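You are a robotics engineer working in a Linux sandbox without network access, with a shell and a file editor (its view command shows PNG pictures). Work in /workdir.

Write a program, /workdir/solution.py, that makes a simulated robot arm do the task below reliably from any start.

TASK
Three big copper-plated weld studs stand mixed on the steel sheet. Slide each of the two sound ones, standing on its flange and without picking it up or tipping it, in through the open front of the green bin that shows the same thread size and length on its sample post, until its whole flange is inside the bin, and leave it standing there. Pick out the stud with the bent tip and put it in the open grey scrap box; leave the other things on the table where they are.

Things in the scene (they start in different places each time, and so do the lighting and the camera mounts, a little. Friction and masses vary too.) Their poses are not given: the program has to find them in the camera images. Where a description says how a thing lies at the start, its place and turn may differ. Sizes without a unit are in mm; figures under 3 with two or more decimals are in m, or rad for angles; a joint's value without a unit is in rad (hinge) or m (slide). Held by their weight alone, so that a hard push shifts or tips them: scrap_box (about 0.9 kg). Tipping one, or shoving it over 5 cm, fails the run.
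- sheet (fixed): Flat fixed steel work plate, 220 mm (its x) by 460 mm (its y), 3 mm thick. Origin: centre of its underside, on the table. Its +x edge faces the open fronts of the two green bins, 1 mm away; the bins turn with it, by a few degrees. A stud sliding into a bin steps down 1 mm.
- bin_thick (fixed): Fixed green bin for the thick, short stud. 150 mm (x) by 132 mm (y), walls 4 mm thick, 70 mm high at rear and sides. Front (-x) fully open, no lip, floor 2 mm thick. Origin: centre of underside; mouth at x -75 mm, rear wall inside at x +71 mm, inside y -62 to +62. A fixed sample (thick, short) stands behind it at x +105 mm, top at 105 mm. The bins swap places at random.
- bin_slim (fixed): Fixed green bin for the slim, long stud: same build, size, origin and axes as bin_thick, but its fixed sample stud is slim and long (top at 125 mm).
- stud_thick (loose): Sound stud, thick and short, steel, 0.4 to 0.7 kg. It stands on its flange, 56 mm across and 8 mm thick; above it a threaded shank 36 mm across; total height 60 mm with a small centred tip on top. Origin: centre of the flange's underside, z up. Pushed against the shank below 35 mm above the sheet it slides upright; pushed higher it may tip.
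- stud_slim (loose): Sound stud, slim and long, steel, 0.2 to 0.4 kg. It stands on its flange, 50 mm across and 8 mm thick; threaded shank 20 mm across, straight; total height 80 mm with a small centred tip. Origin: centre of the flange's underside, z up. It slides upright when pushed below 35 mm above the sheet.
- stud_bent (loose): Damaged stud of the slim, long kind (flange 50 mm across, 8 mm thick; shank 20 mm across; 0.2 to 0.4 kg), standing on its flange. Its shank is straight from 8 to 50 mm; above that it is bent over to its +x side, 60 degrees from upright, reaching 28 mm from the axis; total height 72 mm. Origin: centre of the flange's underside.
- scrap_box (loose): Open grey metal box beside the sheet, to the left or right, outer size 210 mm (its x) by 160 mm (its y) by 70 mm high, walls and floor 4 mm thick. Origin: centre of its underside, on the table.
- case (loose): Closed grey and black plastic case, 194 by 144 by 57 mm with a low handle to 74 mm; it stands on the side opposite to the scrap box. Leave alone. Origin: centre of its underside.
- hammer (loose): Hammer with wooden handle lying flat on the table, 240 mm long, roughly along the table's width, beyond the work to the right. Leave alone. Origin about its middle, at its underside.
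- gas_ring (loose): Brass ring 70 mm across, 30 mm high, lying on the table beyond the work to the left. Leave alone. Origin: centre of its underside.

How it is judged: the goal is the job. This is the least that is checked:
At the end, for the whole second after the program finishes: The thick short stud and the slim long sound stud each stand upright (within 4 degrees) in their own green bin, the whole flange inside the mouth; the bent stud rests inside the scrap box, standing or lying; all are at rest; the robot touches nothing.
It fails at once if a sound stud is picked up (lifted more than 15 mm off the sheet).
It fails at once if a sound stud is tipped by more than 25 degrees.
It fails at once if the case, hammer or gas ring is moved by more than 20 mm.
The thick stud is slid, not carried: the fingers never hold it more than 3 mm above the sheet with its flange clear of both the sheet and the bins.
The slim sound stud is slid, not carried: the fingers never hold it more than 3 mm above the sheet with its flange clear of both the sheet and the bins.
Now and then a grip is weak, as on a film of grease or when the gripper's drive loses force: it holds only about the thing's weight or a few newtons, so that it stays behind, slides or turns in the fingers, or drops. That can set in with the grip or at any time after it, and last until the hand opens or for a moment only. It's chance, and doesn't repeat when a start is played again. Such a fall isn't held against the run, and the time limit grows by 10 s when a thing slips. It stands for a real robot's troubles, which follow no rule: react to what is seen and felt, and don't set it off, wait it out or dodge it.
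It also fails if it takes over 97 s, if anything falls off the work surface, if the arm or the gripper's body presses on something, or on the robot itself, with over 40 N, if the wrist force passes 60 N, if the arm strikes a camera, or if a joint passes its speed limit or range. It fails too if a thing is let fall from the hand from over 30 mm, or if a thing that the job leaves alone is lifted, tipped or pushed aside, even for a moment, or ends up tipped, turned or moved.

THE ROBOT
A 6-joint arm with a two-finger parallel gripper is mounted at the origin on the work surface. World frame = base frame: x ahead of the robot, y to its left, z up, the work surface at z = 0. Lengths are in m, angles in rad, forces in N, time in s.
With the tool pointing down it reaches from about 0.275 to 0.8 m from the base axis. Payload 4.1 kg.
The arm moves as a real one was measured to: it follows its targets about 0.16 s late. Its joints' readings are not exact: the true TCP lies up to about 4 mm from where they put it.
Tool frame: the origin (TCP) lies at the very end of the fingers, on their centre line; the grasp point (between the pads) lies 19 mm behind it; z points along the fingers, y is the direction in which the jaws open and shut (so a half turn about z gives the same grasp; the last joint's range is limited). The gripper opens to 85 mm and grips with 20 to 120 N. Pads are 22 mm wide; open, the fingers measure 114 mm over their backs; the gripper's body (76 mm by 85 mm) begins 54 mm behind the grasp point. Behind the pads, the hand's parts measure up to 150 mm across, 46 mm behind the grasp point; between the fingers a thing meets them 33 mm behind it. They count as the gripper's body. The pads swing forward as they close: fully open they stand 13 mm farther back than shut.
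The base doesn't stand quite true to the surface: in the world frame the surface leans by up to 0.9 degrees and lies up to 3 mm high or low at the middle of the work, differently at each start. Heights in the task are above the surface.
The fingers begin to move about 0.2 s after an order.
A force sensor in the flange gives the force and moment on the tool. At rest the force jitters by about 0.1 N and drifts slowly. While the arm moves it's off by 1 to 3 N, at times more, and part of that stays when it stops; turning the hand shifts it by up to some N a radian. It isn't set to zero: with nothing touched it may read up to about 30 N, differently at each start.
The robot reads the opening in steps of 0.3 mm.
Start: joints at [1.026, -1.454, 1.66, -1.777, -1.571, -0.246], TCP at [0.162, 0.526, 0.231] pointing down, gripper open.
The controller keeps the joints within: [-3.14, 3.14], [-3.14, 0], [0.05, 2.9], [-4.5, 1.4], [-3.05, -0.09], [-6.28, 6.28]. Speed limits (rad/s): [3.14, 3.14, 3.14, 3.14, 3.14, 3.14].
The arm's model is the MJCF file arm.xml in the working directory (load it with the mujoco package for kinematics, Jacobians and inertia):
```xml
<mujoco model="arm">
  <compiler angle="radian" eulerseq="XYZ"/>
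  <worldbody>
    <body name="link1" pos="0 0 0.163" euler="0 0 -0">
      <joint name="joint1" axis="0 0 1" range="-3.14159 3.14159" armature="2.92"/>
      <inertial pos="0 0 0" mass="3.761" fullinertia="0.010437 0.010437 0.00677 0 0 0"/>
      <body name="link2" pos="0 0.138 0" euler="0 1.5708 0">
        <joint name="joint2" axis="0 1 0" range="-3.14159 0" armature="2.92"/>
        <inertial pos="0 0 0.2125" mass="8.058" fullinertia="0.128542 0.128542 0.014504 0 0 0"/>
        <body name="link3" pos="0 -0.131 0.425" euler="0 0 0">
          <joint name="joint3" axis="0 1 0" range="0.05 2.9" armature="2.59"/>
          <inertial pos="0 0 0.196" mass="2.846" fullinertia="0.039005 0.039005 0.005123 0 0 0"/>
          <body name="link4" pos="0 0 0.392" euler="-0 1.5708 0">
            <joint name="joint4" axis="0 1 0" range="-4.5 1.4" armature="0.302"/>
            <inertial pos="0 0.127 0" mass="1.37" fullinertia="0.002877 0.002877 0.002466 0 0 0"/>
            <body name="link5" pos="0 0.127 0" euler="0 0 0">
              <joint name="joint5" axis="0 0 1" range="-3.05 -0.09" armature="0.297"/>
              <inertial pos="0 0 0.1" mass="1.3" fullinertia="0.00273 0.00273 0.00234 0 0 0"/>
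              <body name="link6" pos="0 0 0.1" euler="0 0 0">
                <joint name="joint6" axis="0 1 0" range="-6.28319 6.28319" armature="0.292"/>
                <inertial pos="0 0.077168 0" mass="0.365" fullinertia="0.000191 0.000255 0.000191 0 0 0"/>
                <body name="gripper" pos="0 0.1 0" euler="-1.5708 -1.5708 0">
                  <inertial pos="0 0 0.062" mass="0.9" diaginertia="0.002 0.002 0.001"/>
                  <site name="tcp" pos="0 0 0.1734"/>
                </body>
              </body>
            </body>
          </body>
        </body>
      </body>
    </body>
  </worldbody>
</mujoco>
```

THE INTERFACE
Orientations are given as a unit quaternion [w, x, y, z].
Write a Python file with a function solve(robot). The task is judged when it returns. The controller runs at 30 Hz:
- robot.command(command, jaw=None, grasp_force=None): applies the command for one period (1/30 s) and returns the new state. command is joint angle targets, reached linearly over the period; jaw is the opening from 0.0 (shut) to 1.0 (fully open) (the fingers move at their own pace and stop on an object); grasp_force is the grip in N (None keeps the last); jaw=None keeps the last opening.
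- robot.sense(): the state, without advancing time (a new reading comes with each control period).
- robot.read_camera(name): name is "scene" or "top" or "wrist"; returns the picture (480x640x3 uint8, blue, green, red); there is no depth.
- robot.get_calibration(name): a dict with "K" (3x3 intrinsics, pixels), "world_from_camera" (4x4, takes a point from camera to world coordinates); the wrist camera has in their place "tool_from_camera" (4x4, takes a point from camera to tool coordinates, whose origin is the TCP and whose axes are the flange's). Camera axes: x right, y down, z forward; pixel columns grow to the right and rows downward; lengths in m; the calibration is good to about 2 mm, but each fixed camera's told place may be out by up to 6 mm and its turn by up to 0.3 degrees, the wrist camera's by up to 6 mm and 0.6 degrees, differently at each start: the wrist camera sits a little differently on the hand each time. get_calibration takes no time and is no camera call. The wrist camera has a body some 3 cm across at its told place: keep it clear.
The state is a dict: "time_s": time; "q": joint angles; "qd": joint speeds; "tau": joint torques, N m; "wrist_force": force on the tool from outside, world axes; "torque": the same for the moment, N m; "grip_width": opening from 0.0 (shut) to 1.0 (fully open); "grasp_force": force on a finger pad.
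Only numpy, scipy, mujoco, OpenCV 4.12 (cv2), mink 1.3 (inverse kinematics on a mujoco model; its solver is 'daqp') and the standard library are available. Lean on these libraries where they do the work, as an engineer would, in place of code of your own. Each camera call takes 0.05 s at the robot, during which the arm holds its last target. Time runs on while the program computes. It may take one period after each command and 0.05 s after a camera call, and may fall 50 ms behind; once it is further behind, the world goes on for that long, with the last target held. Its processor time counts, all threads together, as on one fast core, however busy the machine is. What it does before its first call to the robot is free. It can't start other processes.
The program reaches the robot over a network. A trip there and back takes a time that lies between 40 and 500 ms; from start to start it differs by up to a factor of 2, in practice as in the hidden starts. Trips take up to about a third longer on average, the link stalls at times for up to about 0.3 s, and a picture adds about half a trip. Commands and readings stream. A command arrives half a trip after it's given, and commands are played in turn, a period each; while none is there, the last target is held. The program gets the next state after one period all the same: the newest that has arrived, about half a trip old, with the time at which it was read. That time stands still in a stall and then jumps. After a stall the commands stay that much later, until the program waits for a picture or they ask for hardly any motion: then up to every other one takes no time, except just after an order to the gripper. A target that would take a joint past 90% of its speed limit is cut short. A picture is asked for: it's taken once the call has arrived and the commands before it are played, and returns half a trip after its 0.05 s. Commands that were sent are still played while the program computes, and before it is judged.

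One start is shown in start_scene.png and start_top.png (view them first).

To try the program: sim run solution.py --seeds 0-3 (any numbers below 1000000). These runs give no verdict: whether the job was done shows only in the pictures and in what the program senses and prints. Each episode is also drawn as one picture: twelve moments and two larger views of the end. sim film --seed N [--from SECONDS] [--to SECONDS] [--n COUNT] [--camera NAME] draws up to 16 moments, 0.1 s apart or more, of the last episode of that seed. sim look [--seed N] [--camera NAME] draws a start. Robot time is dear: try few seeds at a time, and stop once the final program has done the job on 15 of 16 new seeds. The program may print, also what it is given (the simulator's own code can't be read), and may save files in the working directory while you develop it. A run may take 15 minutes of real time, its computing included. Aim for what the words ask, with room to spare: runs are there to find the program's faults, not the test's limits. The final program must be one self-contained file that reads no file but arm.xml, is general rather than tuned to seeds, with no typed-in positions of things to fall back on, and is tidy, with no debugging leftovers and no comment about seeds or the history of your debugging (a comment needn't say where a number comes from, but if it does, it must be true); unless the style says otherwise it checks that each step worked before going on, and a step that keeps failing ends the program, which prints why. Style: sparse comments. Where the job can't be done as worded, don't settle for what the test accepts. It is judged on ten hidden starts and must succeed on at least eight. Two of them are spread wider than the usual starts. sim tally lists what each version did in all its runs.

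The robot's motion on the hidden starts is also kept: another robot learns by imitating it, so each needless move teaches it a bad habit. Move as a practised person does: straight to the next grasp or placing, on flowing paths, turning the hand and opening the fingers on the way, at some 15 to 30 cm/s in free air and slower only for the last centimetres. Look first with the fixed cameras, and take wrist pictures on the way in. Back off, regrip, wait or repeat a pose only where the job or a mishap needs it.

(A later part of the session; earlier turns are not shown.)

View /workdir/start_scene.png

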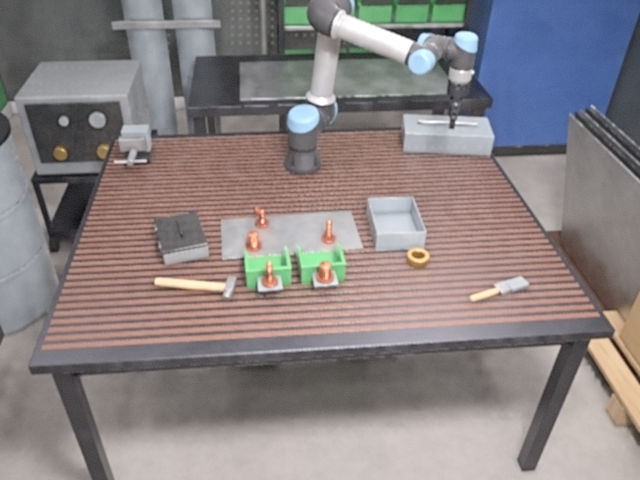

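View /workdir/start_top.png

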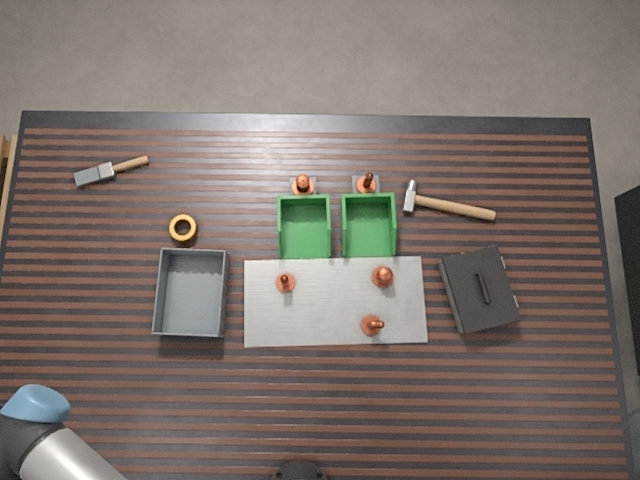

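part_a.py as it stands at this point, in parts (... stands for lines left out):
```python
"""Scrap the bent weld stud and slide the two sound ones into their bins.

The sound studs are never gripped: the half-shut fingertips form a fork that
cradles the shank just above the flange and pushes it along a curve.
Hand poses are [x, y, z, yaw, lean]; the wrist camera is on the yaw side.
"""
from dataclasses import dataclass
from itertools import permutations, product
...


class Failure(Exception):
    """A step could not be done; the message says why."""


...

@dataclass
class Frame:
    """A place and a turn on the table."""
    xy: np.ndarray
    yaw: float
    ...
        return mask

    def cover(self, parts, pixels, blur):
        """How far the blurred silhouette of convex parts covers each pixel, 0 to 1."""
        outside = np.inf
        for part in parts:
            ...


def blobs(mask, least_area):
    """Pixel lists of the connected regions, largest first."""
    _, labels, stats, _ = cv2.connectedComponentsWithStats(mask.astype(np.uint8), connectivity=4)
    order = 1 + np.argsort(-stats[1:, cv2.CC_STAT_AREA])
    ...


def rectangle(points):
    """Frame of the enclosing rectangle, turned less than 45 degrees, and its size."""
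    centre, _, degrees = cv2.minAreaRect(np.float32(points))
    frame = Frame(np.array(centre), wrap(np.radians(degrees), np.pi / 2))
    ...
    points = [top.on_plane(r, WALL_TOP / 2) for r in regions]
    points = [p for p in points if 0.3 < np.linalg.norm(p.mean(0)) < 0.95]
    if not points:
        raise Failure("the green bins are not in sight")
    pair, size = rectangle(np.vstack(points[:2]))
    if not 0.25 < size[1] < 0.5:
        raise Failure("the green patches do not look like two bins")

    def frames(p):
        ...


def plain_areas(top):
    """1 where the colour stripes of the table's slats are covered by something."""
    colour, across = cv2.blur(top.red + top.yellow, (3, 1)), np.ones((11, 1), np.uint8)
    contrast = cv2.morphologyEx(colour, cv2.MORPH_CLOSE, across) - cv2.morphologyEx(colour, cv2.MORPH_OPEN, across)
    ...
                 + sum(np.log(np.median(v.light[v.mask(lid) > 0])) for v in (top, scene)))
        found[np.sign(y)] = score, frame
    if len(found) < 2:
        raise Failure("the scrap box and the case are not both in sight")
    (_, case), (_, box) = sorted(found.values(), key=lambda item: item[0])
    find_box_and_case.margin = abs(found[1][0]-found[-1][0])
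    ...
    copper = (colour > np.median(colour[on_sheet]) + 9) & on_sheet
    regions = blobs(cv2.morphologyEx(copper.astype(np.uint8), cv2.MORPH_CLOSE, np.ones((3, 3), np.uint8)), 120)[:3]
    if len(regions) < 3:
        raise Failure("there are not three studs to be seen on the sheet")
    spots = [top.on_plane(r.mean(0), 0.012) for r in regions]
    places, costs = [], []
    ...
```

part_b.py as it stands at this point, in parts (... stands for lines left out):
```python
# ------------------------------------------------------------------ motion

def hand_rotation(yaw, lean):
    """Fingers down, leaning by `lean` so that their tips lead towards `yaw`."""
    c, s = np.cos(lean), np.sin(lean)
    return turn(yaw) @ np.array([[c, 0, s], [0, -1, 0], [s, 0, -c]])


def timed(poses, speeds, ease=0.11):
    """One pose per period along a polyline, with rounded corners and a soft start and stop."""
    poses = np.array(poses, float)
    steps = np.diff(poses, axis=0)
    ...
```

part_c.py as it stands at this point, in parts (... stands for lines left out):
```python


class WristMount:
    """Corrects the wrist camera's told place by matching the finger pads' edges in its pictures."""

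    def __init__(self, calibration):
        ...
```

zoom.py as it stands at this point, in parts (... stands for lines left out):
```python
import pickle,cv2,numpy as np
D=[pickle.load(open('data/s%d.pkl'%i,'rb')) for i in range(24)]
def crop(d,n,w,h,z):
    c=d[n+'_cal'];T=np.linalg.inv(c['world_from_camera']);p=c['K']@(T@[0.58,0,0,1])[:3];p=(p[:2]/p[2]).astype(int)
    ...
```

```bash
cd /workdir; cat > solution.py <<'E'
"""Scrap the bent weld stud and slide the two sound ones into their bins.

The sound studs are never gripped: the half-shut fingertips form a fork that
cradles the shank low down and pushes it along a curve.
Hand poses are [x, y, z, yaw, lean]; the wrist camera is on the yaw side.
"""
from dataclasses import dataclass
from itertools import permutations, product

import cv2
import mink
import mujoco
import numpy as np
from scipy.ndimage import gaussian_filter1d
from scipy.optimize import least_squares
from scipy.spatial.transform import Rotation

cv2.setNumThreads(1)

SHEET_HALF, SHEET_TOP = np.array([0.110, 0.230]), 0.003
BIN_HALF, BIN_INNER, WALL_TOP = np.array([0.075, 0.066]), 0.062, 0.070
SAMPLE_SPOT, SAMPLE_BASE = [0.105, 0.0], 0.045
BOX_HALF, BOX_FLOOR = np.array([0.105, 0.080]), 0.004
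CASE_HALF, CASE_TOP = np.array([0.097, 0.072]), 0.057
FLANGE_RADIUS = {"thick": 0.028, "slim": 0.025, "bent": 0.025}
SHANK_RADIUS = {"thick": 0.018, "slim": 0.010, "bent": 0.010}
HEIGHT = {"thick": 0.060, "slim": 0.080, "bent": 0.072}
FLANGE_TOP = 0.008
SOUND = ("thick", "slim")
BEND_TURNS = np.arange(24) * np.pi / 12

RATE = 30
FULL_GAP, GRASP_GAP, RELEASE_GAP = 0.085, 0.058, 0.044
FORK_GAP = {"thick": 0.028, "slim": 0.0155}
GRIP_FORCE, FORK_FORCE, KNOCK_FORCE, TOUCH_FORCE = 30.0, 60.0, 25.0, 5.0
AIR_SPEED, NEAR_SPEED, PUSH_SPEED, MEET_SPEED, TOUCH_SPEED, TURN_SPEED = 0.27, 0.10, 0.11, 0.05, 0.02, 1.6
CLEAR_Z, LOOK_Z, CARRY_Z = 0.115, 0.14, 0.15
GRASP_HEIGHT, PUSH_HEIGHT, PUSH_LEAN, RUN_UP = 0.031, 0.020, 0.26, 0.018
BIN_DEPTH = 0.058
TRIES = 4


class Failure(Exception):
    """A step could not be done; the message says why."""


# ---------------------------------------------------------------- geometry

def unit(angle):
    return np.stack([np.cos(angle), np.sin(angle)], axis=-1)


def wrap(angle, period=2 * np.pi):
    return (angle + period / 2) % period - period / 2


def turn(yaw):
    c, s = np.cos(yaw), np.sin(yaw)
    return np.array([[c, -s, 0], [s, c, 0], [0, 0, 1]])


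def hand_rotation(yaw, lean):
    """Fingers down, leaning by `lean` so that their tips lead towards `yaw`."""
    c, s = np.cos(lean), np.sin(lean)
    return turn(yaw) @ np.array([[c, 0, s], [0, -1, 0], [s, 0, -c]])


def pad_setback(gap):
    return 0.013 * (gap / FULL_GAP) ** 2.7


@dataclass
class Frame:
    """A place and a turn on the table."""
    xy: np.ndarray
    yaw: float = 0.0

    def to_world(self, local):
        return np.asarray(local) @ turn(self.yaw)[:2, :2].T + self.xy

    def to_local(self, world):
        return (np.asarray(world) - self.xy) @ turn(self.yaw)[:2, :2]

    def place(self, parts, z=0.0):
        return [p @ turn(self.yaw).T + [*self.xy, z] for p in parts]


def rod(start, end, radius):
    start, end = np.array(start, float), np.array(end, float)
    axis = (end - start) / np.linalg.norm(end - start)
    ring = radius * unit(np.arange(20) * np.pi / 10) @ [np.cross([0, 1, 0], axis), [0, 1, 0]]
    return np.vstack([start + ring, end + ring])


def block(half, top):
    return np.array(list(product([-half[0], half[0]], [-half[1], half[1]], [0, top])))


def stud_shape(kind):
    """The standing stud as a list of convex point sets."""
    flange, radius = rod([0, 0, 0], [0, 0, FLANGE_TOP], FLANGE_RADIUS[kind]), SHANK_RADIUS[kind]
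    if kind == "bent":
        return [flange, rod([0, 0, 0], [0, 0, 0.053], radius), rod([0, 0, 0.050], [0.024, 0, 0.064], radius)]
    return [flange, rod([0, 0, 0], [0, 0, HEIGHT[kind] - 0.006], radius)]


def lying_shape(roll):
    """The bent stud on its side with the shank along +x; the origin is below the part to grip."""
    tilts = [Rotation.from_euler("zy", [roll, np.pi / 2 + dip]) for dip in np.linspace(-0.2, 0.45, 27)]
    lows = np.array([[tilt.apply(part)[:, 2].min() for part in SHAPE["bent"]] for tilt in tilts])
    best = np.abs(lows[:, 0] - lows[:, 1:].min(1)).argmin()
    origin = [*tilts[best].apply([0, 0, 0.033])[:2], lows[best].min()]
    return [tilts[best].apply(part) - origin for part in SHAPE["bent"]]


def hand_outline(gap):
    """Convex parts in the tool frame that hide things from the wrist camera."""
    parts = [block([0.04, 0.046], -0.04) + [0, 0, -0.07]]
    for side in (-1, 1):
        pad = block([0.013, 0.009], -0.045) + [0, side * (gap / 2 + 0.007), 0.002 - pad_setback(gap)]
        knuckle = block([0.02, 0.019], -0.02) + [0, side * (gap / 2 + 0.017), -0.036 - pad_setback(gap)]
        parts += [pad, np.vstack([knuckle, block([0.02, 0.036], 0) + [0, side * 0.036, -0.1]])]
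    return parts


def hand_spheres(gap):
    """Centres and radii of spheres in the tool frame that stand for the hand."""
    back = pad_setback(gap)
    quarter = [(0.003, gap / 2 + 0.004, -0.009, 0.010), (0.0, gap / 2 + 0.006, -0.028 - back, 0.013),
               (0.008, gap / 2 + 0.020, -0.052 - back, 0.014), (0.006, 0.041 + gap / 4, -0.072 - back, 0.014),
               (0.006, 0.051 + gap / 8, -0.090, 0.014), (0.026, 0.030, -0.087, 0.014), (0.026, 0.0, -0.087, 0.014)]
    spheres = np.unique([(sx * x, sy * y, z, r) for x, y, z, r in quarter for sx in (-1, 1) for sy in (-1, 1)], axis=0)
    return spheres[:, :3], spheres[:, 3]


SHAPE = {kind: stud_shape(kind) for kind in HEIGHT}
LYING_SHAPES = [lying_shape(roll) for roll in np.radians([-150, -105, -65, 65, 105, 150])]
STUD_ROOM = [rod([0, 0, 0], [0, 0, 0.080], 0.029)]
BIN_SHAPE = [np.array([[x, side * y, z] for side in (-1, 1) for x, y, z in
                       [(-0.075, 0.066, 0), (0.075, 0.066, 0), (0.079, 0.070, 0.070), (-0.01, 0.070, 0.070)]])]


# ------------------------------------------------------------------ vision

class View:
    """A picture with its camera. `red` is positive on copper and negative on green."""

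    def __init__(self, image, intrinsics, world_from_camera):
        lab = cv2.cvtColor(image, cv2.COLOR_BGR2Lab).astype(np.float32)
        self.light, self.red, self.yellow = lab[..., 0], lab[..., 1] - 128, lab[..., 2] - 128
        self.copper = self.red / (cv2.GaussianBlur(self.light, (0, 0), 1.5) + 40)
        self.focal, self.eye = intrinsics[0][0], world_from_camera[:3, 3]
        self.matrix = intrinsics @ np.linalg.inv(world_from_camera)[:3]
        self.hidden = np.zeros(self.red.shape, bool)

    def project(self, points):
        p = np.asarray(points) @ self.matrix[:, :3].T + self.matrix[:, 3]
        return p[..., :2] / np.maximum(p[..., 2:], 0.005)

    def on_plane(self, pixels, z):
        pixels = np.asarray(pixels, float)
        rays = np.concatenate([pixels, np.ones_like(pixels[..., :1])], -1) @ np.linalg.inv(self.matrix[:, :3]).T
        return self.eye[:2] + rays[..., :2] * (z - self.eye[2]) / rays[..., 2:]

    def pixels_per_metre(self):
        return self.focal / self.eye[2]

    def hull(self, part):
        return cv2.convexHull(self.project(part).astype(np.float32))[:, 0]

    def mask(self, parts):
        mask = np.zeros(self.red.shape, np.uint8)
        for part in parts:
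            cv2.fillConvexPoly(mask, np.round(self.hull(part)).astype(np.int32), 1)
        return mask > 0

    def cover(self, parts, pixels, blur):
        """How far the blurred silhouette of convex parts covers each pixel, 0 to 1."""
        outside = np.inf
        for part in parts:
            hull = self.hull(part)
            edges = np.roll(hull, -1, 0) - hull
            normals = edges[:, ::-1] * np.float32([1, -1]) / (np.linalg.norm(edges, axis=1)[:, None] + 1e-9)
            outside = np.minimum(outside, (normals @ pixels.T - (normals * hull).sum(1)[:, None]).max(0))
        return 0.5 - 0.5 * np.tanh(outside.astype(float) / blur)


class Patch:
    """The pixels of a feature image around a thing, to compare silhouettes with."""

    def __init__(self, view, feature, parts, margin, usable=True, step=1):
        near = cv2.dilate(view.mask(parts).astype(np.uint8), np.ones((2 * margin + 1,) * 2, np.uint8)) > 0
        rows, cols = (step * index for index in np.nonzero((near & usable)[::step, ::step]))
        self.view, self.pixels, self.values = view, np.float32([cols, rows]).T, feature[rows, cols]

    def cost(self, parts):
        return np.sum((self.view.cover(parts, self.pixels, 1.5) - self.values) ** 2)

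    def fit(self, model, start, scale, blurs=(1.5,)):
        """The parameters for which model(parameters) matches best; `scale` is their likely error."""
        best, scale = np.array(start, float), np.array(scale)
        for blur in blurs:
            def misfit(u):
                errors = self.view.cover(model(best + (u - 1) * scale), self.pixels, blur) - self.values
                return np.r_[errors, 0.3 * (u - 1)]
            u = least_squares(misfit, np.ones(len(best)), diff_step=0.02, max_nfev=7, ftol=3e-3, xtol=1e-2).x
            best = best + (u - 1) * scale
        return best

    def fit_frame(self, shape, frame, z=0.0, blurs=(1.5,)):
        p = self.fit(lambda p: Frame(p[:2], p[2]).place(shape, z), [*frame.xy, frame.yaw], [0.005, 0.005, 0.1], blurs)
        return Frame(p[:2], p[2])

    def agreement(self, parts):
        """Overlap of the silhouette with what is seen, 0 to 1."""
        cover = self.view.cover(parts, self.pixels, 1.5)
        return np.minimum(cover, self.values).sum() / (np.maximum(cover, self.values).sum() + 1)


class WristMount:
    """Corrects the wrist camera's told place by matching the finger pads' edges in its pictures."""

    def __init__(self, calibration):
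        self.intrinsics, self.told = np.array(calibration["K"]), np.array(calibration["tool_from_camera"])
        across, along = np.arange(-0.008, 0.0081, 0.0005), np.arange(-0.006, 0.0061, 0.0015)
        self.shifts = np.float32(list(product(across, across, along)))
        self.score = -2.0 * np.sum((self.shifts / 0.006) ** 2, axis=1)

    def learn(self, image, gap):
        view = View(image, self.intrinsics, self.told)
        light = cv2.GaussianBlur(np.log(view.light + 25), (0, 0), 1.0)
        slopes = [cv2.Sobel(light, cv2.CV_32F, *order) for order in ((1, 0), (0, 1))]
        moved = self.shifts @ np.float32(view.matrix[:, :3].T)
        tip, root = -pad_setback(gap), -pad_setback(gap) - 0.0375
        for side in (-1, 1):
            inner, outer = side * 0.51 * gap, side * (0.51 * gap + 0.007)
            for ends in [([0.011, inner, tip], [0.011, outer, tip]), ([0.011, inner, root], [0.011, outer, root]),
                         ([0.011, outer, tip], [0.011, outer, root]), ([0.011, inner, tip], [-0.011, inner, tip]),
                         ([-0.011, inner, tip], [-0.011, inner, tip - 0.015])]:
                dx, dy = np.float32(np.subtract(*view.project(ends)))
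                strength = np.tanh(np.abs(dy * slopes[0] - dx * slopes[1]) / (0.8 * np.hypot(dx, dy)))
                points = np.linspace(*ends, 7)[1:-1] @ view.matrix[:, :3].T + view.matrix[:, 3]
                x, y, w = np.float32(points.T)[:, :, None] - moved.T[:, None, :]
                self.score += cv2.remap(strength, x / w, y / w, cv2.INTER_LINEAR).sum(0)

    def tool_from_camera(self):
        pose = self.told.copy()
        pose[:3, 3] += self.shifts[self.score.argmax()]
        return pose


def ramp(values, low, high):
    return np.clip((values - low) / (high - low), 0, 1)


def blobs(mask, least_area):
    """Pixel lists of the connected regions, largest first."""
    _, labels, stats, _ = cv2.connectedComponentsWithStats(mask.astype(np.uint8), connectivity=4)
    order = 1 + np.argsort(-stats[1:, cv2.CC_STAT_AREA])
    return [cv2.findNonZero((labels == i).astype(np.uint8))[:, 0].astype(float)
            for i in order if stats[i, cv2.CC_STAT_AREA] >= least_area]


def rectangle(points):
    """Frame of the enclosing rectangle, turned less than 45 degrees, and its size."""
    centre, _, degrees = cv2.minAreaRect(np.float32(points))
    frame = Frame(np.array(centre), wrap(np.radians(degrees), np.pi / 2))
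    return frame, np.ptp(frame.to_local(points), axis=0)


def sample_table(view, feature, xy):
    pixels = view.project(np.dstack([xy, np.zeros(xy.shape[:2])])).astype(np.float32)
    return cv2.remap(feature, pixels, None, cv2.INTER_LINEAR)


def find_bins(top):
    regions = [top.on_plane(region, WALL_TOP / 2) for region in blobs(top.red < -14, 1200)]
    regions = [points for points in regions if 0.3 < np.linalg.norm(points.mean(0)) < 0.95]
    if not regions:
        raise Failure("the green bins are not in sight")
    pair, size = rectangle(np.vstack(regions[:2]))
    if not 0.25 < size[1] < 0.5:
        raise Failure("the green patches do not look like two bins")

    def frames(p):
        return [Frame(Frame(p[:2], p[2]).to_world([0, side * p[3]]), p[2]) for side in (-1, 1)]

    def model(p):
        return [frame.place(BIN_SHAPE)[0] for frame in frames(p)]

    start = np.array([*pair.xy, pair.yaw, size[1] / 2 - BIN_HALF[1]])
    patch = Patch(top, ramp(-top.red, 0, 24), model(start), 8)
    return frames(patch.fit(model, start, [0.005, 0.005, 0.03, 0.005], blurs=(3, 1.5)))


def plain_areas(top):
    """1 where the colour stripes of the table's slats are covered by something."""
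    colour, across = cv2.blur(top.red + top.yellow, (3, 1)), np.ones((11, 1), np.uint8)
    contrast = cv2.morphologyEx(colour, cv2.MORPH_CLOSE, across) - cv2.morphologyEx(colour, cv2.MORPH_OPEN, across)
    return 1 - ramp(contrast, 2.5, 6.5)


def find_slat_pitch(top, sheet):
    xs, pitches = np.arange(-0.25, 0.3, 0.002), np.arange(0.015, 0.04, 0.00005)
    grid = np.stack(np.meshgrid(xs, np.arange(-0.6, 0.6, 0.01)), -1) + sheet.xy
    profile = np.median(sample_table(top, np.clip(top.red, 0, 15), grid), axis=0)
    return pitches[np.abs(np.exp(2j * np.pi * xs / pitches[:, None]) @ (profile - profile.mean())).argmax()]


def find_sheet(top, plain, bins):
    row = Frame((bins[0].xy + bins[1].xy) / 2, bins[0].yaw)
    x, ys = -BIN_HALF[0] - 0.001 - SHEET_HALF[0], np.arange(-0.4, 0.4, 0.002)
    grid = row.to_world(np.stack(np.meshgrid(x + np.linspace(-0.09, 0.09, 19), ys), -1))
    profile = np.percentile(sample_table(top, plain, grid), 70, axis=1)
    template = np.r_[-np.ones(6), np.ones(round(SHEET_HALF[1] / 0.001)), -np.ones(6)]
    return Frame(row.to_world([x, ys[np.convolve(profile - 0.5, template, "same").argmax()]]), row.yaw)


def find_box_and_case(top, scene, plain, sheet):
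    """Of the two grey things beside the sheet, the box is larger, lighter and has no handle."""
    rest = (plain > 0.5) & (top.red > -10) & ~top.mask(sheet.place([block(SHEET_HALF + 0.008, 0)]))
    rest = cv2.morphologyEx(rest.astype(np.uint8), cv2.MORPH_OPEN, np.ones((21, 21), np.uint8))
    dark_lines = cv2.morphologyEx(np.log(top.light + 10), cv2.MORPH_BLACKHAT, np.ones((11, 11), np.uint8))
    found = {}
    for region in blobs(rest, 3000):
        frame, _ = rectangle(top.on_plane(region, WALL_TOP / 2))
        x, y = sheet.to_local(frame.xy)
        if abs(x) < 0.22 and 0.25 < abs(y) < 0.62 and np.sign(y) not in found:
            lid, middle = (frame.place([block(half, 0)], CASE_TOP) for half in (CASE_HALF - 0.01, [0.03, 0.03]))
            score = (3 * np.log(len(region)) - 3 * np.percentile(dark_lines[top.mask(middle)], 95)
                     + sum(np.log(np.median(view.light[view.mask(lid)])) for view in (top, scene)))
            found[np.sign(y)] = score, frame
    if len(found) < 2:
        raise Failure("the scrap box and the case are not both in sight")
    (_, case), (_, box) = sorted(found.values(), key=lambda item: item[0])
    return [Patch(top, plain, frame.place([shape]), 6, step=2).fit_frame([shape], frame)
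            for frame, shape in ((box, block(BOX_HALF, WALL_TOP)), (case, block(CASE_HALF, CASE_TOP)))]


def copper_patch(view, parts, margin, usable):
    """The surroundings of a stud, with its colour scaled to 1 and grey to 0."""
    scale = view.pixels_per_metre()
    patch = Patch(view, view.copper, parts, round(margin * scale), usable, step=max(1, round(scale / 650)))
    grey = patch.values[patch.values > -0.03]
    low, high = np.percentile(grey, [15, 93]) if len(grey) > 20 else (0.0, 0.1)
    low = np.clip(low, -0.02, 0.02)
    span = max(high - low, 0.04)
    patch.values = ramp(patch.values, low + 0.12 * span, low + 0.75 * span)
    return patch


def match_kinds(patch, xy, z, kinds):
    """Per kind: the place that fits best, and the misfit (for the bent stud, one per turn in BEND_TURNS)."""
    def refine(shape, start, blurs=(1.5,)):
        return patch.fit(lambda p: Frame(p).place(shape, z), start, [0.005, 0.005], blurs)

    def scan(place):
        return np.array([patch.cost(Frame(place, yaw).place(SHAPE["bent"], z)) for yaw in BEND_TURNS])

    places, costs = {}, {}
    for kind in kinds:
        places[kind] = refine(SHAPE[kind][:2], xy, (0.004 * patch.view.pixels_per_metre() + 1, 1.5))
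        if kind == "bent":
            turned = Frame(np.zeros(2), BEND_TURNS[scan(places[kind]).argmin()]).place(SHAPE[kind])
            places[kind] = refine(turned, places[kind])
            costs[kind] = scan(places[kind])
        else:
            costs[kind] = np.array([patch.cost(Frame(places[kind]).place(SHAPE[kind], z))])
    return places, costs


def assign(costs, kinds):
    """The order of `kinds` that fits the things best, and its lead over the runner-up."""
    ranked = sorted((sum(cost[kind].min() for cost, kind in zip(costs, order)), order) for order in permutations(kinds))
    return ranked[0][1], ranked[1][0] - ranked[0][0]


def name_bins(views, bins):
    costs = [dict.fromkeys(SOUND, 0.0) for _ in bins]
    for (frame, total), view in product(zip(bins, costs), views):
        post = Frame(frame.to_world(SAMPLE_SPOT), frame.yaw)
        backdrop = view.mask(frame.place(BIN_SHAPE) + post.place([block([0.03, 0.036], 0)], SAMPLE_BASE))
        patch = copper_patch(view, post.place(STUD_ROOM, SAMPLE_BASE), 0.008, backdrop)
        for kind, cost in match_kinds(patch, post.xy, SAMPLE_BASE, SOUND)[1].items():
            total[kind] += cost
    order, lead = assign(costs, SOUND)
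    if lead < 10:
        raise Failure("the samples behind the bins cannot be told apart")
    return dict(zip(order, bins))


def find_stud_spots(top, sheet):
    on_sheet = top.mask(sheet.place([block(SHEET_HALF - 0.004, 0)], SHEET_TOP))
    colour = top.red + 0.5 * top.yellow
    copper = ((colour > np.median(colour[on_sheet]) + 9) & on_sheet).astype(np.uint8)
    regions = blobs(cv2.morphologyEx(copper, cv2.MORPH_CLOSE, np.ones((3, 3), np.uint8)), 120)
    if len(regions) < 3:
        raise Failure("there are not three studs to be seen on the sheet")
    return [top.on_plane(region.mean(0), 0.012) for region in regions[:3]]


# ---------------------------------------------------------------- planning

@dataclass
class Solid:
    """An upright box whose sides are grown by `radius`."""
    frame: Frame
    half: np.ndarray
    top: float
    radius: float = 0.0

    def distance(self, xy, z=0.0):
        beyond = np.abs(self.frame.to_local(xy)) - self.half
        flat = np.hypot(*np.moveaxis(np.maximum(beyond, 0), -1, 0)) + np.minimum(beyond.max(-1), 0) - self.radius
        above = z - self.top
        return np.hypot(np.maximum(flat, 0), np.maximum(above, 0)) + np.minimum(np.maximum(flat, above), 0)


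def stud_solids(kind, xy):
    return [Solid(Frame(xy), np.zeros(2), SHEET_TOP + top, radius)
            for top, radius in ((FLANGE_TOP, FLANGE_RADIUS[kind]), (HEIGHT[kind], SHANK_RADIUS[kind]))]


def hand_clearance(xy, z, yaw, lean, gap, solids):
    """Least distance between the hand and the solids, for arrays of places and yaws."""
    centres, radii = hand_spheres(gap)
    centres = centres @ hand_rotation(0, lean).T
    points = (xy[..., None, :] + unit(yaw)[..., None, :] * centres[:, :1]
              + unit(yaw + np.pi / 2)[..., None, :] * centres[:, 1:2])
    return np.min([(solid.distance(points, z + centres[:, 2]) - radii).min(-1) for solid in solids], axis=0)


def fork_reach(kind):
    """How far the cradled stud's axis is ahead of the TCP."""
    return 0.011 * np.cos(PUSH_LEAN) + np.sqrt(SHANK_RADIUS[kind] ** 2 - (FORK_GAP[kind] / 2) ** 2)


@dataclass
class Push:
    kind: str
    track: np.ndarray
    yaws: np.ndarray
    cost: float

    def poses(self, z, near_yaw):
        """Hand poses from the start of the run-up to the end of the push."""
        yaws = self.yaws + (near_yaw + wrap(self.yaws[0] - near_yaw, 2 * np.pi) - self.yaws[0])
        xy = self.track - fork_reach(self.kind) * unit(yaws)
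        poses = np.column_stack([xy, np.full(len(xy), z), yaws, np.full(len(xy), PUSH_LEAN)])
        return np.vstack([poses[0] - [*RUN_UP * unit(yaws[0]), 0, 0, 0], poses])


def bezier(controls):
    t = np.linspace(0, 1, 25)[:, None]
    return np.hstack([(1 - t) ** 3, 3 * t * (1 - t) ** 2, 3 * t ** 2 * (1 - t), t ** 3]) @ controls


def tracks_to_bin(start, frame):
    """A family of curves from a stud to its place in the bin."""
    goal = frame.to_world([BIN_DEPTH - BIN_HALF[0], 0])
    reach = np.linalg.norm(goal - start)
    leave, out, arrive, back = np.array(list(product(
        np.arange(-15, 16) * 0.18, [0.2, 0.4, 0.7, 1.1], [-0.3, 0, 0.3], [0.3, 0.5, 0.75, 1.1]))).T
    second = start + reach * out[:, None] * unit(frame.yaw + leave)
    third = goal - reach * back[:, None] * unit(frame.yaw + arrive)
    return bezier(np.stack(np.broadcast_arrays(start, second, third, goal), axis=1))


def rank_pushes(kind, tracks, solids, sheet, hand_yaw, yaw_weight=0.015, keep=40):
    """The tracks along which the fork can push the stud clear of everything, best first."""
    def shortfall(clearance, wanted):
        return (np.maximum(wanted - clearance, 0) / wanted) ** 2

    velocity = np.gradient(tracks, axis=1)
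    pace, course = np.linalg.norm(velocity, axis=-1), np.unwrap(np.arctan2(velocity[..., 1], velocity[..., 0]))
    curvature = (np.abs(np.gradient(course, axis=1)) / pace).max(1)
    x, y = np.moveaxis(sheet.to_local(tracks), -1, 0)
    on_sheet = np.minimum(x + SHEET_HALF[0], SHEET_HALF[1] - np.abs(y))
    in_bins = np.min([solid.distance(tracks) for solid in solids], axis=0)
    room = np.minimum(on_sheet, in_bins) - FLANGE_RADIUS[kind]
    room = room + np.maximum(0.012 - room[:, :1], 0) * np.exp(-np.cumsum(pace, axis=1) / 0.03)
    room = room.min(1)
    cost = pace.sum(1) + 0.0015 * curvature + 0.25 * shortfall(room, 0.025)
    cost += 0.02 * np.abs(np.diff(course)).sum(1) + yaw_weight * np.abs(wrap(course[:, 0] - hand_yaw))
    chosen = np.flatnonzero((room > 0.009) & (curvature < 1 / 0.035))
    chosen = chosen[np.argsort(cost[chosen])[:keep]]
    if not len(chosen):
        return []

    # The hand turns more evenly than the track does; the fork holds the stud within some 45 degrees.
    tracks, pace, course, cost = tracks[chosen], pace[chosen], course[chosen], cost[chosen]
    along = np.cumsum(pace, axis=1)
    weights = np.exp(-0.5 * ((along[:, :, None] - along[:, None, :]) / 0.03) ** 2) * pace[:, None, :]
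    yaws = (weights * course[:, None, :]).sum(-1) / weights.sum(-1)
    hand = tracks - fork_reach(kind) * unit(yaws)
    hand[:, 0] -= RUN_UP * unit(yaws[:, 0])
    room = hand_clearance(hand[:, ::2], SHEET_TOP + PUSH_HEIGHT, yaws[:, ::2], PUSH_LEAN, FORK_GAP[kind], solids).min(1)
    cost += 0.25 * shortfall(room, 0.02)
    good = (room > 0.007) & (np.abs(yaws - course).max(1) < 0.45)
    return [Push(kind, tracks[i], yaws[i], cost[i]) for i in np.argsort(cost) if good[i]]


# ------------------------------------------------------------------ motion

def timed(poses, speeds, ease):
    """One pose per period along a polyline, with rounded corners and a soft start and stop."""
    poses = np.array(poses, float)
    steps = np.diff(poses, axis=0)
    times = np.maximum(np.linalg.norm(steps[:, :3], axis=1) / speeds, np.abs(steps[:, 3:]).max(1) / TURN_SPEED)
    times = np.r_[0, np.cumsum(times + 1e-6)]
    clock = np.arange(-2.2 * ease, times[-1] + 2.2 * ease + 1 / RATE, 1 / RATE)
    samples = np.stack([np.interp(clock, times, column) for column in poses.T], axis=1)
    return gaussian_filter1d(samples, ease * RATE, axis=0, mode="nearest", truncate=2.2)


class Arm:
    def __init__(self, robot):
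        self.robot = robot
        model = mujoco.MjModel.from_xml_path("arm.xml")
        self.measured, self.target = mink.Configuration(model), mink.Configuration(model)
        self.task = mink.FrameTask("tcp", "site", position_cost=1.0, orientation_cost=0.3)
        self.limits = [mink.ConfigurationLimit(model)]
        self.state = robot.sense()
        self.forces = [np.array(self.state["wrist_force"])]
        self.target.update(np.array(self.state["q"]))
        tool = self.tool()
        self.pose = np.array([*tool[:3, 3], np.arctan2(tool[1, 0], tool[0, 0]), 0.0])

    def tool(self):
        self.measured.update(np.array(self.state["q"]))
        return self.measured.get_transform_frame_to_world("tcp", "site").as_matrix()

    @property
    def gap(self):
        return self.state["grip_width"] * FULL_GAP

    def step(self, pose, gap=None, force=None):
        rotation = mink.SO3.from_matrix(hand_rotation(*pose[3:]))
        self.task.set_target(mink.SE3.from_rotation_and_translation(rotation, pose[:3]))
        for _ in range(2):
            velocity = mink.solve_ik(self.target, [self.task], 1.0, "daqp", damping=1e-6, limits=self.limits)
            self.target.integrate_inplace(velocity, 1.0)
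        self.pose = np.array(pose)
        self.state = self.robot.command(self.target.q, jaw=None if gap is None else gap / FULL_GAP, grasp_force=force)
        self.forces = self.forces[-19:] + [np.array(self.state["wrist_force"])]

    def force_rise(self):
        return self.forces[-1] - np.median(self.forces[:10], axis=0)

    def move(self, waypoints, speeds, gap=None, until=None, ease=0.12):
        """Follows the waypoints; returns False if `until` or a knock cut the move short.

        The fingers go to `gap` as soon as they are high enough to be clear of the studs.
        """
        path = timed([self.pose, *waypoints], speeds, ease)
        for i, pose in enumerate(path):
            if gap is not None and pose[2] > CLEAR_Z - 0.02:
                self.step(pose, gap, FORK_FORCE)
                gap = None
            else:
                self.step(pose)
            knocked = np.linalg.norm(self.force_rise()) > KNOCK_FORCE and pose[2] <= path[max(i - 1, 0), 2] + 1e-4
            if knocked or until and until():
                self.halt(path[i::-1])
                return False
        return True

    def halt(self, trail):
        """Stops at the pose on the trail of past targets where the hand was last felt to be."""
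        reached = np.linalg.norm(trail[:, :3] - self.tool()[:3, 3], axis=1).argmin()
        goal = trail[reached] if np.linalg.norm(self.force_rise()) > TOUCH_FORCE else trail[0]
        for pose in np.linspace(self.pose, goal, 4)[1:]:
            self.step(pose)

    def hold(self, done, seconds):
        for _ in range(round(seconds * RATE)):
            if done():
                return True
            self.step(self.pose)
        return done()

    def way_to(self, goal, height=CLEAR_Z):
        """Waypoints that lift the fingers clear of everything before they make for the goal."""
        if self.pose[2] > height - 0.005:
            return [goal]
        xy = self.pose[:2] - unit(self.pose[3]) * (height - self.pose[2]) * np.tan(self.pose[4]) / 2
        return [[*xy, height, *self.pose[3:]], goal]


# --------------------------------------------------------------------- job

@dataclass(eq=False)
class Stud:
    frame: Frame
    costs: dict
    kind: str = ""
    lying_shape: list = None
    seen_close: bool = False
    done: bool = False

    def shape(self):
        return self.lying_shape or SHAPE[self.kind]


class Job:
    def __init__(self, robot):
        self.robot, self.arm = robot, Arm(robot)
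        self.mount = WristMount(robot.get_calibration("wrist"))
        self.top_error, self.level = np.zeros(2), 0.0
        self.levels, self.aligned = [], False
        top, scene = self.fixed_view("top"), self.fixed_view("scene")
        bins, plain = find_bins(top), plain_areas(top)
        self.sheet = find_sheet(top, plain, bins)
        self.box, self.case = find_box_and_case(top, scene, plain, self.sheet)
        self.bins = name_bins((top, scene), bins)
        self.slat_pitch = find_slat_pitch(top, self.sheet)
        self.studs = [Stud(Frame(xy), dict.fromkeys(SHAPE, 0.0)) for xy in find_stud_spots(top, self.sheet)]
        for stud in self.studs:
            self.weigh_kinds(stud, self.stud_patch(scene, stud, 0.012, self.on_sheet(scene)), SHAPE)
            places = self.weigh_kinds(stud, self.stud_patch(top, stud, 0.012), SHAPE)
            stud.frame.xy = places[min(places, key=lambda kind: stud.costs[kind].min())]
        self.name_studs()

    def run(self):
        self.find_bent()
        self.scrap_bent()
        self.slide_sound()
        self.check_result()

    # seeing

    def stud(self, kind):
        return next(stud for stud in self.studs if stud.kind == kind)

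    def ground(self, xy):
        on_sheet = np.all(np.abs(self.sheet.to_local(xy)) < SHEET_HALF + 0.005)
        return self.level + (SHEET_TOP if on_sheet or self.in_box(xy, 0) else 0.001)

    def in_box(self, xy, margin):
        return np.all(np.abs(self.box.to_local(xy)) < BOX_HALF - margin)

    def in_bin(self, stud, margin):
        x, y = self.bins[stud.kind].to_local(stud.frame.xy)
        return margin + FLANGE_RADIUS[stud.kind] - BIN_HALF[0] < x < BIN_HALF[0] and abs(y) < BIN_INNER

    def fixed_view(self, name):
        calibration = self.robot.get_calibration(name)
        camera = np.array(calibration["world_from_camera"])
        if name == "top":
            camera[:3, 3] += [*-self.top_error, self.level]
        return View(self.robot.read_camera(name), np.array(calibration["K"]), camera)

    def wrist_view(self, calibrate=False):
        arm = self.arm
        arm.hold(lambda: np.linalg.norm(arm.tool()[:3, 3] - arm.pose[:3]) < 0.004, 0.6)
        image = self.robot.read_camera("wrist")
        arm.state = self.robot.sense()
        if calibrate:
            self.mount.learn(image, arm.gap)
        tool = arm.tool()
        view = View(image, self.mount.intrinsics, tool @ self.mount.tool_from_camera())
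        view.hidden = view.mask([part @ tool[:3, :3].T + tool[:3, 3] for part in hand_outline(arm.gap)])
        return view

    def on_sheet(self, view):
        return view.mask(self.sheet.place([block(SHEET_HALF - 0.009, 0)], self.level + SHEET_TOP))

    def backdrop(self, view, xy):
        """Pixels where copper can only be a stud: the sheet, the bins, the box, and the dark slats near xy."""
        safe = self.on_sheet(view) | view.mask(self.box.place([block(BOX_HALF - 0.012, WALL_TOP)]))
        safe |= view.mask([frame.place([block(BIN_HALF - [0.008, 0.012], 0) - [0.015, 0, 0]])[0]
                           for frame in self.bins.values()]) | (view.red < -8)
        height, width = safe.shape
        table = view.on_plane(np.stack(np.meshgrid(np.arange(2, width, 4) - 0.5, np.arange(2, height, 4) - 0.5), -1),
                              self.level)
        wave = np.exp(2j * np.pi * table[..., 0] / self.slat_pitch)
        near = (np.linalg.norm(table - xy, axis=-1) < 0.25) & ~(safe | view.hidden)[2::4, 2::4]
        colour = np.clip(view.copper[2::4, 2::4][near], 0, 0.1)
        phase = np.angle(np.sum((colour - colour.mean()) * wave[near])) if len(colour) else 0.0
        across = cv2.resize(table[..., 0], (width, height), interpolation=cv2.INTER_LINEAR)
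        return (safe | (np.cos(2 * np.pi * across / self.slat_pitch - phase) < -0.55)) & ~view.hidden

    def others(self, view, stud):
        """Pixels that may show a stud or sample other than this one."""
        parts = [Frame(frame.to_world(SAMPLE_SPOT)).place([STUD_ROOM[0] * 1.2], SAMPLE_BASE)[0] for frame in self.bins.values()]
        for other in self.studs:
            if other is not stud:
                shape = [part * 1.15 for part in other.shape()] if other.seen_close else STUD_ROOM
                parts += other.frame.place(shape, self.ground(other.frame.xy))
        return view.mask(parts)

    def stud_patch(self, view, stud, margin, backdrop=None):
        xy = stud.frame.xy
        usable = (self.backdrop(view, xy) if backdrop is None else backdrop) & ~self.others(view, stud)
        return copper_patch(view, Frame(xy).place(STUD_ROOM, self.ground(xy)), margin, usable)

    def weigh_kinds(self, stud, patch, kinds):
        places, costs = match_kinds(patch, stud.frame.xy, self.ground(stud.frame.xy), kinds)
        for kind in kinds:
            stud.costs[kind] = stud.costs[kind] + costs[kind]
        return places

    def name_studs(self):
        order, self.lead = assign([stud.costs for stud in self.studs], SHAPE)
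        for stud, kind in zip(self.studs, order):
            stud.kind = kind
            stud.frame.yaw = BEND_TURNS[stud.costs[kind].argmin()]

    def in_view(self, view, stud):
        pixels = np.round(view.project(np.vstack(stud.frame.place(stud.shape(), self.level)))).astype(int)
        inside = np.all((pixels >= 0) & (pixels < view.hidden.shape[::-1]), axis=1)
        return np.count_nonzero(~view.hidden[pixels[inside, 1], pixels[inside, 0]]) > 0.85 * len(pixels)

    def align(self, shift):
        """Moves all that the top camera found by its error, as measured with the wrist camera."""
        self.top_error, self.aligned = -shift, True
        for frame in [self.sheet, self.box, self.case, *self.bins.values(), *(stud.frame for stud in self.studs)]:
            frame.xy = frame.xy + shift

    def measure(self, view, stud, learn_level=False):
        """Refines the place of a stud that is about where it is expected; False if it is not there."""
        patch, yaw, z = self.stud_patch(view, stud, 0.018), stud.frame.yaw, self.ground(stud.frame.xy)
        xy = patch.fit(lambda p: Frame(p, yaw).place(stud.shape(), z), stud.frame.xy, [0.005, 0.005], (6, 1.5))
        if patch.agreement(Frame(xy, yaw).place(stud.shape(), z)) < 0.6:
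            return False
        stud.frame.xy, stud.seen_close = xy, True
        return True

    def search(self, view, stud):
        """Looks for a stray stud in the whole picture; False if it is not in it."""
        usable = self.backdrop(view, stud.frame.xy) & ~self.others(view, stud)
        scale = view.pixels_per_metre()
        copper, weight = (cv2.GaussianBlur(np.float32(image), (0, 0), 0.007 * scale)
                          for image in (ramp(view.copper, 0.03, 0.075) * usable, usable))
        spots = [view.on_plane(region.mean(0), 0.018)
                 for region in blobs(copper > 0.6 * weight + 0.03, 0.0005 * scale ** 2)]
        for xy in [xy for xy in spots if 0.25 < np.linalg.norm(xy) < 0.85][:2]:
            z = self.ground(xy)
            patch = copper_patch(view, Frame(xy).place([rod([0, 0, 0], [0, 0, 0.04], 0.055)], z), 0.008, usable)
            options = product([SHAPE["bent"], *LYING_SHAPES], BEND_TURNS[::2]) if stud.kind == "bent" else [(stud.shape(), 0)]
            guesses = []
            for shape, yaw in options:
                middle = np.vstack(Frame(xy, yaw).place(shape[:2], z)).mean(0)
                frame = Frame(2 * xy - view.on_plane(view.project(middle), 0.018), yaw)
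                guesses.append((patch.cost(frame.place(shape, z)), frame, shape))
            fits = [(patch.fit_frame(shape, frame, z, (0.004 * scale + 1, 1.5)), shape)
                    for _, frame, shape in sorted(guesses, key=lambda guess: guess[0])[:8]]
            frame, shape = min(fits, key=lambda fit: patch.cost(fit[0].place(fit[1], z)))
            if patch.agreement(frame.place(shape, z)) > 0.5:
                stud.frame, stud.lying_shape = frame, None if shape is SHAPE[stud.kind] else shape
                return True
        return False

    def look_at(self, stud, yaw, aside):
        """Brings the wrist camera over the stud, `aside` to its left or right to show its profile."""
        camera = (hand_rotation(0, 0) @ self.mount.told[:3, 3])[:2]
        spots = Frame(stud.frame.xy, yaw).to_world([[0.03, aside], [0.03, -aside]] - camera)
        xy = min(spots, key=lambda xy: np.linalg.norm(xy - self.arm.pose[:2]) + 10 * max(0.29 - np.linalg.norm(xy), 0))
        self.go([*xy, LOOK_Z, yaw, 0], GRASP_GAP)
        return self.wrist_view(calibrate=True)

    def recover(self, stud):
        """Finds a stud that is not where it should be."""
        arm = self.arm
        self.go([*arm.pose[:2], max(arm.pose[2], LOOK_Z), arm.pose[3], 0], GRASP_GAP)
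        for _ in range(TRIES):
            view = self.wrist_view()
            found = self.search(view, stud)
            if found and (self.in_view(view, stud) or self.in_box(stud.frame.xy, 0.01)):
                return
            if not found:
                bearing = np.arctan2(arm.pose[1], arm.pose[0])
                self.go([*0.33 * unit(bearing - np.copysign(1.0, bearing)), 0.2, *arm.pose[3:]])
                if not self.search(self.fixed_view("top"), stud):
                    continue
            camera = (hand_rotation(arm.pose[3], 0) @ self.mount.told[:3, 3])[:2]
            self.go([*stud.frame.xy - 0.6 * camera, LOOK_Z, arm.pose[3], 0])
        raise Failure(f"the {stud.kind} stud is nowhere to be seen")

    # acting

    def go(self, goal, gap=None):
        if not self.arm.move(self.arm.way_to(goal), AIR_SPEED, gap):
            raise Failure("the hand ran into something in free air")

    def fixed_solids(self):
        solids = [Solid(self.box, BOX_HALF, WALL_TOP), Solid(self.case, CASE_HALF, CASE_TOP),
                  Solid(self.case, np.array([0.05, 0.01]), 0.074)]
        for frame in self.bins.values():
            walls = [([0, side * 0.064], [0.075, 0.002]) for side in (-1, 1)] + [([0.073, 0], [0.002, 0.066])]
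            solids += [Solid(Frame(frame.to_world(at), frame.yaw), np.array(half), WALL_TOP) for at, half in walls]
        return solids

    def grasp_yaw(self, stud):
        """The jaws shut across the plane of the bend, or across the lying shank."""
        middle = (self.arm.pose[3] + self.sheet.yaw) / 2
        return middle + wrap(stud.frame.yaw - middle, np.pi)

    def find_bent(self):
        """The fixed cameras often cannot tell the two slim studs apart, so the wrist camera has the last word."""
        for _ in range(TRIES):
            pair = [stud for stud in self.studs if stud.kind != "thick"]
            target = self.stud("bent")
            if self.lead < 5 and not self.aligned:
                target = min(pair, key=lambda stud: np.linalg.norm(stud.frame.xy - self.arm.pose[:2]))
            view = self.look_at(target, self.grasp_yaw(target) if target.kind == "bent" else self.arm.pose[3] / 2, 0.1)
            seen = [stud for stud in pair if stud is target or self.in_view(view, stud)]
            places = [self.weigh_kinds(stud, self.stud_patch(view, stud, 0.022), SHAPE) for stud in seen]
            self.name_studs()
            if not self.aligned:
                self.align(np.mean([place[stud.kind] - stud.frame.xy for stud, place in zip(seen, places)], axis=0))
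            for stud in self.studs:
                if stud in seen or self.in_view(view, stud):
                    self.measure(view, stud)
            if self.stud("bent").seen_close and self.lead > 15:
                return
        raise Failure("the bent stud cannot be told from the sound slim one")

    def grasp(self, stud):
        arm, xy = self.arm, stud.frame.xy
        z = self.ground(xy) + (0.009 if stud.lying_shape else GRASP_HEIGHT)
        solids = self.fixed_solids() + [s for kind in SOUND for s in stud_solids(kind, self.stud(kind).frame.xy)]
        options = [(min(hand_clearance(xy, z - self.level, np.array(self.grasp_yaw(stud) + twist), 0, gap, solids), 0.012)
                    - 0.012 * abs(twist) + 0.2 * (gap - GRASP_GAP), self.grasp_yaw(stud) + twist, gap)
                   for twist in (0, -0.25, 0.25, -0.5, 0.5) for gap in (GRASP_GAP, 0.048, 0.038)]
        room, yaw, gap = max(options)
        if room < -0.006:
            raise Failure("the bent stud lies where the fingers cannot get at it")
        way = [[*xy, height, yaw, 0] for height in (CLEAR_Z, z + 0.025, z)]
        if not arm.move(way, [AIR_SPEED, 0.2, NEAR_SPEED], gap, ease=0.1):
            return False
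        arm.step(arm.pose, 0.0, GRIP_FORCE)
        arm.hold(lambda: arm.state["grasp_force"] > 0.6 * GRIP_FORCE or arm.gap < 0.012, 1.5)
        return 0.012 < arm.gap < 0.034

    def carry_route(self, start):
        """A curve to the box that bows around the sound studs and the bins rather than passing over them."""
        bows = np.linspace(-0.16, 0.16, 17)
        side = unit(np.arctan2(*(self.box.xy - start)[::-1]) + np.pi / 2)
        routes = bezier(np.linspace(start, self.box.xy, 4) + bows[:, None, None] * np.outer([0, 1, 1, 0], side))
        below = [stud_solids(kind, self.stud(kind).frame.xy)[0] for kind in SOUND]
        below += [Solid(frame, BIN_HALF, WALL_TOP) for frame in self.bins.values()]
        room = np.min([solid.distance(routes) for solid in below], axis=(0, 2))
        cramped = np.maximum(0.3 - np.linalg.norm(routes, axis=-1).min(1), 0)
        return routes[np.argmin(0.25 * np.abs(bows) + np.maximum(0.04 - room, 0) + 5 * cramped)]

    def carry_and_place(self, stud):
        arm = self.arm

        def dropped():
            return arm.gap < 0.012

        floor = arm.pose[2] - self.ground(stud.frame.xy) + self.level + BOX_FLOOR
        next_yaw = self.sheet.yaw + wrap(self.next_push().yaws[0] - self.sheet.yaw)
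        route = self.carry_route(arm.pose[:2])
        yaws = np.linspace(arm.pose[3], arm.pose[3] + np.clip((next_yaw - arm.pose[3]) / 2, -0.8, 0.8), len(route))
        way = [[*xy, CARRY_Z, yaw, 0] for xy, yaw in zip(route, yaws)]
        way += [[*self.box.xy, floor + height, yaws[-1], 0] for height in (0.05, 0.012, -0.016)]
        speeds = [0.2] + [AIR_SPEED] * (len(way) - 4) + [0.2, 0.07, TOUCH_SPEED]

        def landed():
            return self.in_box(arm.pose[:2], 0.06) and arm.pose[2] < floor + 0.06 and arm.force_rise()[2] > TOUCH_FORCE

        arm.move(way, speeds, until=lambda: dropped() or landed())
        if dropped():
            return False
        if not self.in_box(arm.pose[:2], 0.06) or arm.pose[2] > floor + 0.06:
            raise Failure("the bent stud was knocked on its way to the box")
        arm.step(arm.pose, RELEASE_GAP)
        if not arm.hold(lambda: arm.gap > RELEASE_GAP - 0.012, 2.0):
            raise Failure("the fingers do not open")
        stud.frame = Frame(self.box.xy, stud.frame.yaw + yaws[-1] - yaws[0])
        return True

    def scrap_bent(self):
        stud = self.stud("bent")
        for _ in range(TRIES):
            if self.grasp(stud) and self.carry_and_place(stud):
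                stud.done = True
                return
            print("the bent stud is not in the fingers; looking for it")
            self.arm.step(self.arm.pose, GRASP_GAP)
            self.arm.hold(lambda: self.arm.gap > GRASP_GAP - 0.012, 1.5)
            self.recover(stud)
            if self.in_box(stud.frame.xy, 0.01):
                stud.done = True
                return
        raise Failure("the bent stud could not be brought to the scrap box")

    def pushes(self, kind, places, yaw, tracks=None, **options):
        solids = self.fixed_solids() + [s for other in SOUND if other != kind for s in stud_solids(other, places[other])]
        tracks = tracks_to_bin(places[kind], self.bins[kind]) if tracks is None else tracks
        return rank_pushes(kind, tracks, solids, self.sheet, yaw, **options)

    def plan(self, order, places, first=None):
        """Cost and first push of sliding the studs home in this order, after `first` if given."""
        places, steps = dict(places), [first] if first else []
        xy, yaw, cost = self.box.xy if self.arm.gap < 0.025 and not self.stud("bent").done else self.arm.pose[:2], self.sheet.yaw, 0.0
        for kind in order:
            if steps:
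                places[steps[-1].kind] = steps[-1].track[-1]
            found = self.pushes(kind, places, yaw)
            if not found:
                return np.inf, None
            steps.append(found[0])
        for push in steps:
            cost += push.cost + 0.4 * np.linalg.norm(push.track[0] - xy)
            xy = push.track[-1]
        return cost, steps[0]

    def next_push(self):
        """The push to do now: a stud straight home, or one aside if the two block each other."""
        places = {kind: self.stud(kind).frame.xy for kind in SOUND}
        left = [kind for kind in SOUND if not self.stud(kind).done]
        plans = [self.plan(order, places) for order in permutations(left)]
        if min(cost for cost, _ in plans) == np.inf:
            asides = []
            for kind in left:
                ends = np.array([places[kind] + length * unit(angle) for length in (0.05, 0.08, 0.11) for angle in BEND_TURNS])
                ends = ends[self.sheet.to_local(ends)[:, 0] < SHEET_HALF[0] - 0.04]
                asides += self.pushes(kind, places, self.sheet.yaw, np.linspace(places[kind], ends, 25, axis=1), keep=72)
            porch = {kind: self.bins[kind].to_world([-0.22, 0]) for kind in left}
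            asides.sort(key=lambda push: push.cost + 2 * np.linalg.norm(push.track[-1] - porch[push.kind]))
            for push in asides[:40]:
                plans.append(self.plan(sorted(left, key=lambda kind: kind == push.kind), places, push))
                if sum(cost < np.inf for cost, _ in plans) == 4:
                    break
        cost, push = min(plans, key=lambda plan: plan[0])
        if push is None:
            raise Failure("there is no clear way to slide the studs to their bins")
        return push

    def slide(self, push):
        arm, stud = self.arm, self.stud(push.kind)
        start = push.poses(CLEAR_Z, self.sheet.yaw)[0]
        self.go(start, FORK_GAP[stud.kind])
        arm.hold(lambda: abs(arm.gap - FORK_GAP[stud.kind]) < 0.001, 1.0)
        view = self.wrist_view(calibrate=True)
        if not self.measure(view, stud):
            return False
        shift = stud.frame.xy - push.track[0]
        if np.linalg.norm(shift) > 0.008:
            return True
        push.track = push.track + np.linspace(1, 0, len(push.track))[:, None] * shift
        way = push.poses(self.level + SHEET_TOP + PUSH_HEIGHT, arm.pose[3])
        way = np.vstack([way[0] + [0, 0, 0.025, 0, 0], way])
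        along = np.r_[0, np.cumsum(np.linalg.norm(np.diff(push.track, axis=0), axis=1))][:-1]
        speeds = np.r_[0.2, NEAR_SPEED, MEET_SPEED, np.interp(along, [0.005, 0.03], [MEET_SPEED, PUSH_SPEED])]
        finished = arm.move(way, speeds, ease=0.1)
        stud.frame.xy = arm.pose[:2] + fork_reach(stud.kind) * unit(arm.pose[3])
        if not self.measure(self.wrist_view(), stud):
            return False
        stud.done = finished and self.in_bin(stud, 0.012)
        return True

    def slide_sound(self):
        for _ in range(2 * TRIES):
            push = self.next_push()
            if not self.slide(push):
                print(f"the {push.kind} stud is not where it was expected; looking for it")
                self.recover(self.stud(push.kind))
            if all(stud.done for stud in self.studs):
                return
        raise Failure("the sound studs could not be slid into their bins")

    def check_result(self):
        arm = self.arm
        arm.move(arm.way_to(arm.pose)[:1], 0.2)
        view = self.wrist_view()
        for stud in map(self.stud, SOUND):
            if self.in_view(view, stud) and not (self.measure(view, stud) and self.in_bin(stud, 0.005)):
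                raise Failure(f"the {stud.kind} stud does not stand in its bin")
        bent = self.stud("bent")
        if not (self.search(self.fixed_view("top"), bent) and self.in_box(bent.frame.xy, 0)):
            raise Failure("the bent stud cannot be seen in the scrap box")


def solve(robot):
    try:
        Job(robot).run()
        print("done: both sound studs stand in their bins and the bent one is in the scrap box")
    except Failure as failure:
        print("stopped:", failure)
E
cat > t5.py <<'E'
import pickle,time,sys
from solution import *
class Fake:
    def __init__(s,d): s.d=d
    def sense(s): return s.d['s']
    def read_camera(s,n): return s.d[n]
    def get_calibration(s,n): return s.d[n+'_cal']
def load(i): return Job(Fake(pickle.load(open('data/s%d.pkl'%i,'rb'))))
if __name__=='__main__':
  import matplotlib
E
sed -i '$d' t5.py; cat >> t5.py <<'E'
  ims=[]
  for i in range(24):
    t=time.time();j=load(i);t1=time.time()
    im=np.full((300,440,3),255,np.uint8)
    P=lambda xy:np.int32(np.stack([220-j.sheet.to_local(xy)[...,1]*700,200-j.sheet.to_local(xy)[...,0]*700],-1))
    for s in j.fixed_solids()+[Solid(j.sheet,SHEET_HALF,0)]: cv2.polylines(im,[P(s.frame.to_world(s.half*np.array([[1,1],[1,-1],[-1,-1],[-1,1]])))],True,(0,0,0))
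    C={'thick':(255,0,0),'slim':(0,160,0),'bent':(0,0,255)}
    for s in j.studs: cv2.circle(im,P(s.frame.xy).tolist(),int(FLANGE_RADIUS[s.kind]*700),C[s.kind])
    cv2.polylines(im,[P(j.carry_route(j.stud('bent').frame.xy))],False,C['bent'])
    j.stud('bent').done=True;j.arm.pose[:2]=j.box.xy;out=[];b=j.sheet.to_local(j.stud('bent').frame.xy).round(2)
    try:
      for n in range(4):
        t2=time.time();p=j.next_push();s=j.stud(p.kind);s.frame.xy=p.track[-1];s.done=j.in_bin(s,.012);out.append((p.kind,round(float(p.cost),2),round(time.time()-t2,2)));j.arm.pose[:2]=s.frame.xy
        cv2.polylines(im,[P(p.track)],False,C[p.kind],2);cv2.putText(im,str(n),P(p.track[0]).tolist(),0,.6,(0,0,0))
        for q in p.poses(0,0)[::4]: cv2.line(im,P(q[:2]).tolist(),P(q[:2]-.02*unit(q[3])).tolist(),(0,0,0))
        if all(s.done for s in j.studs):break
    except Failure as e: out.append(str(e))
    cv2.putText(im,str(i),(5,20),0,.6,(0,0,0));ims.append(im)
    print(i,round(t1-t,2),j.slat_pitch.round(5),round(j.lead,1),b,round(np.degrees(j.stud('bent').frame.yaw)),out)
  cv2.imwrite('m0.png',np.vstack([np.hstack(ims[4*r:4*r+4]) for r in range(6)]))
E
OMP_NUM_THREADS=1 python t5.py
```

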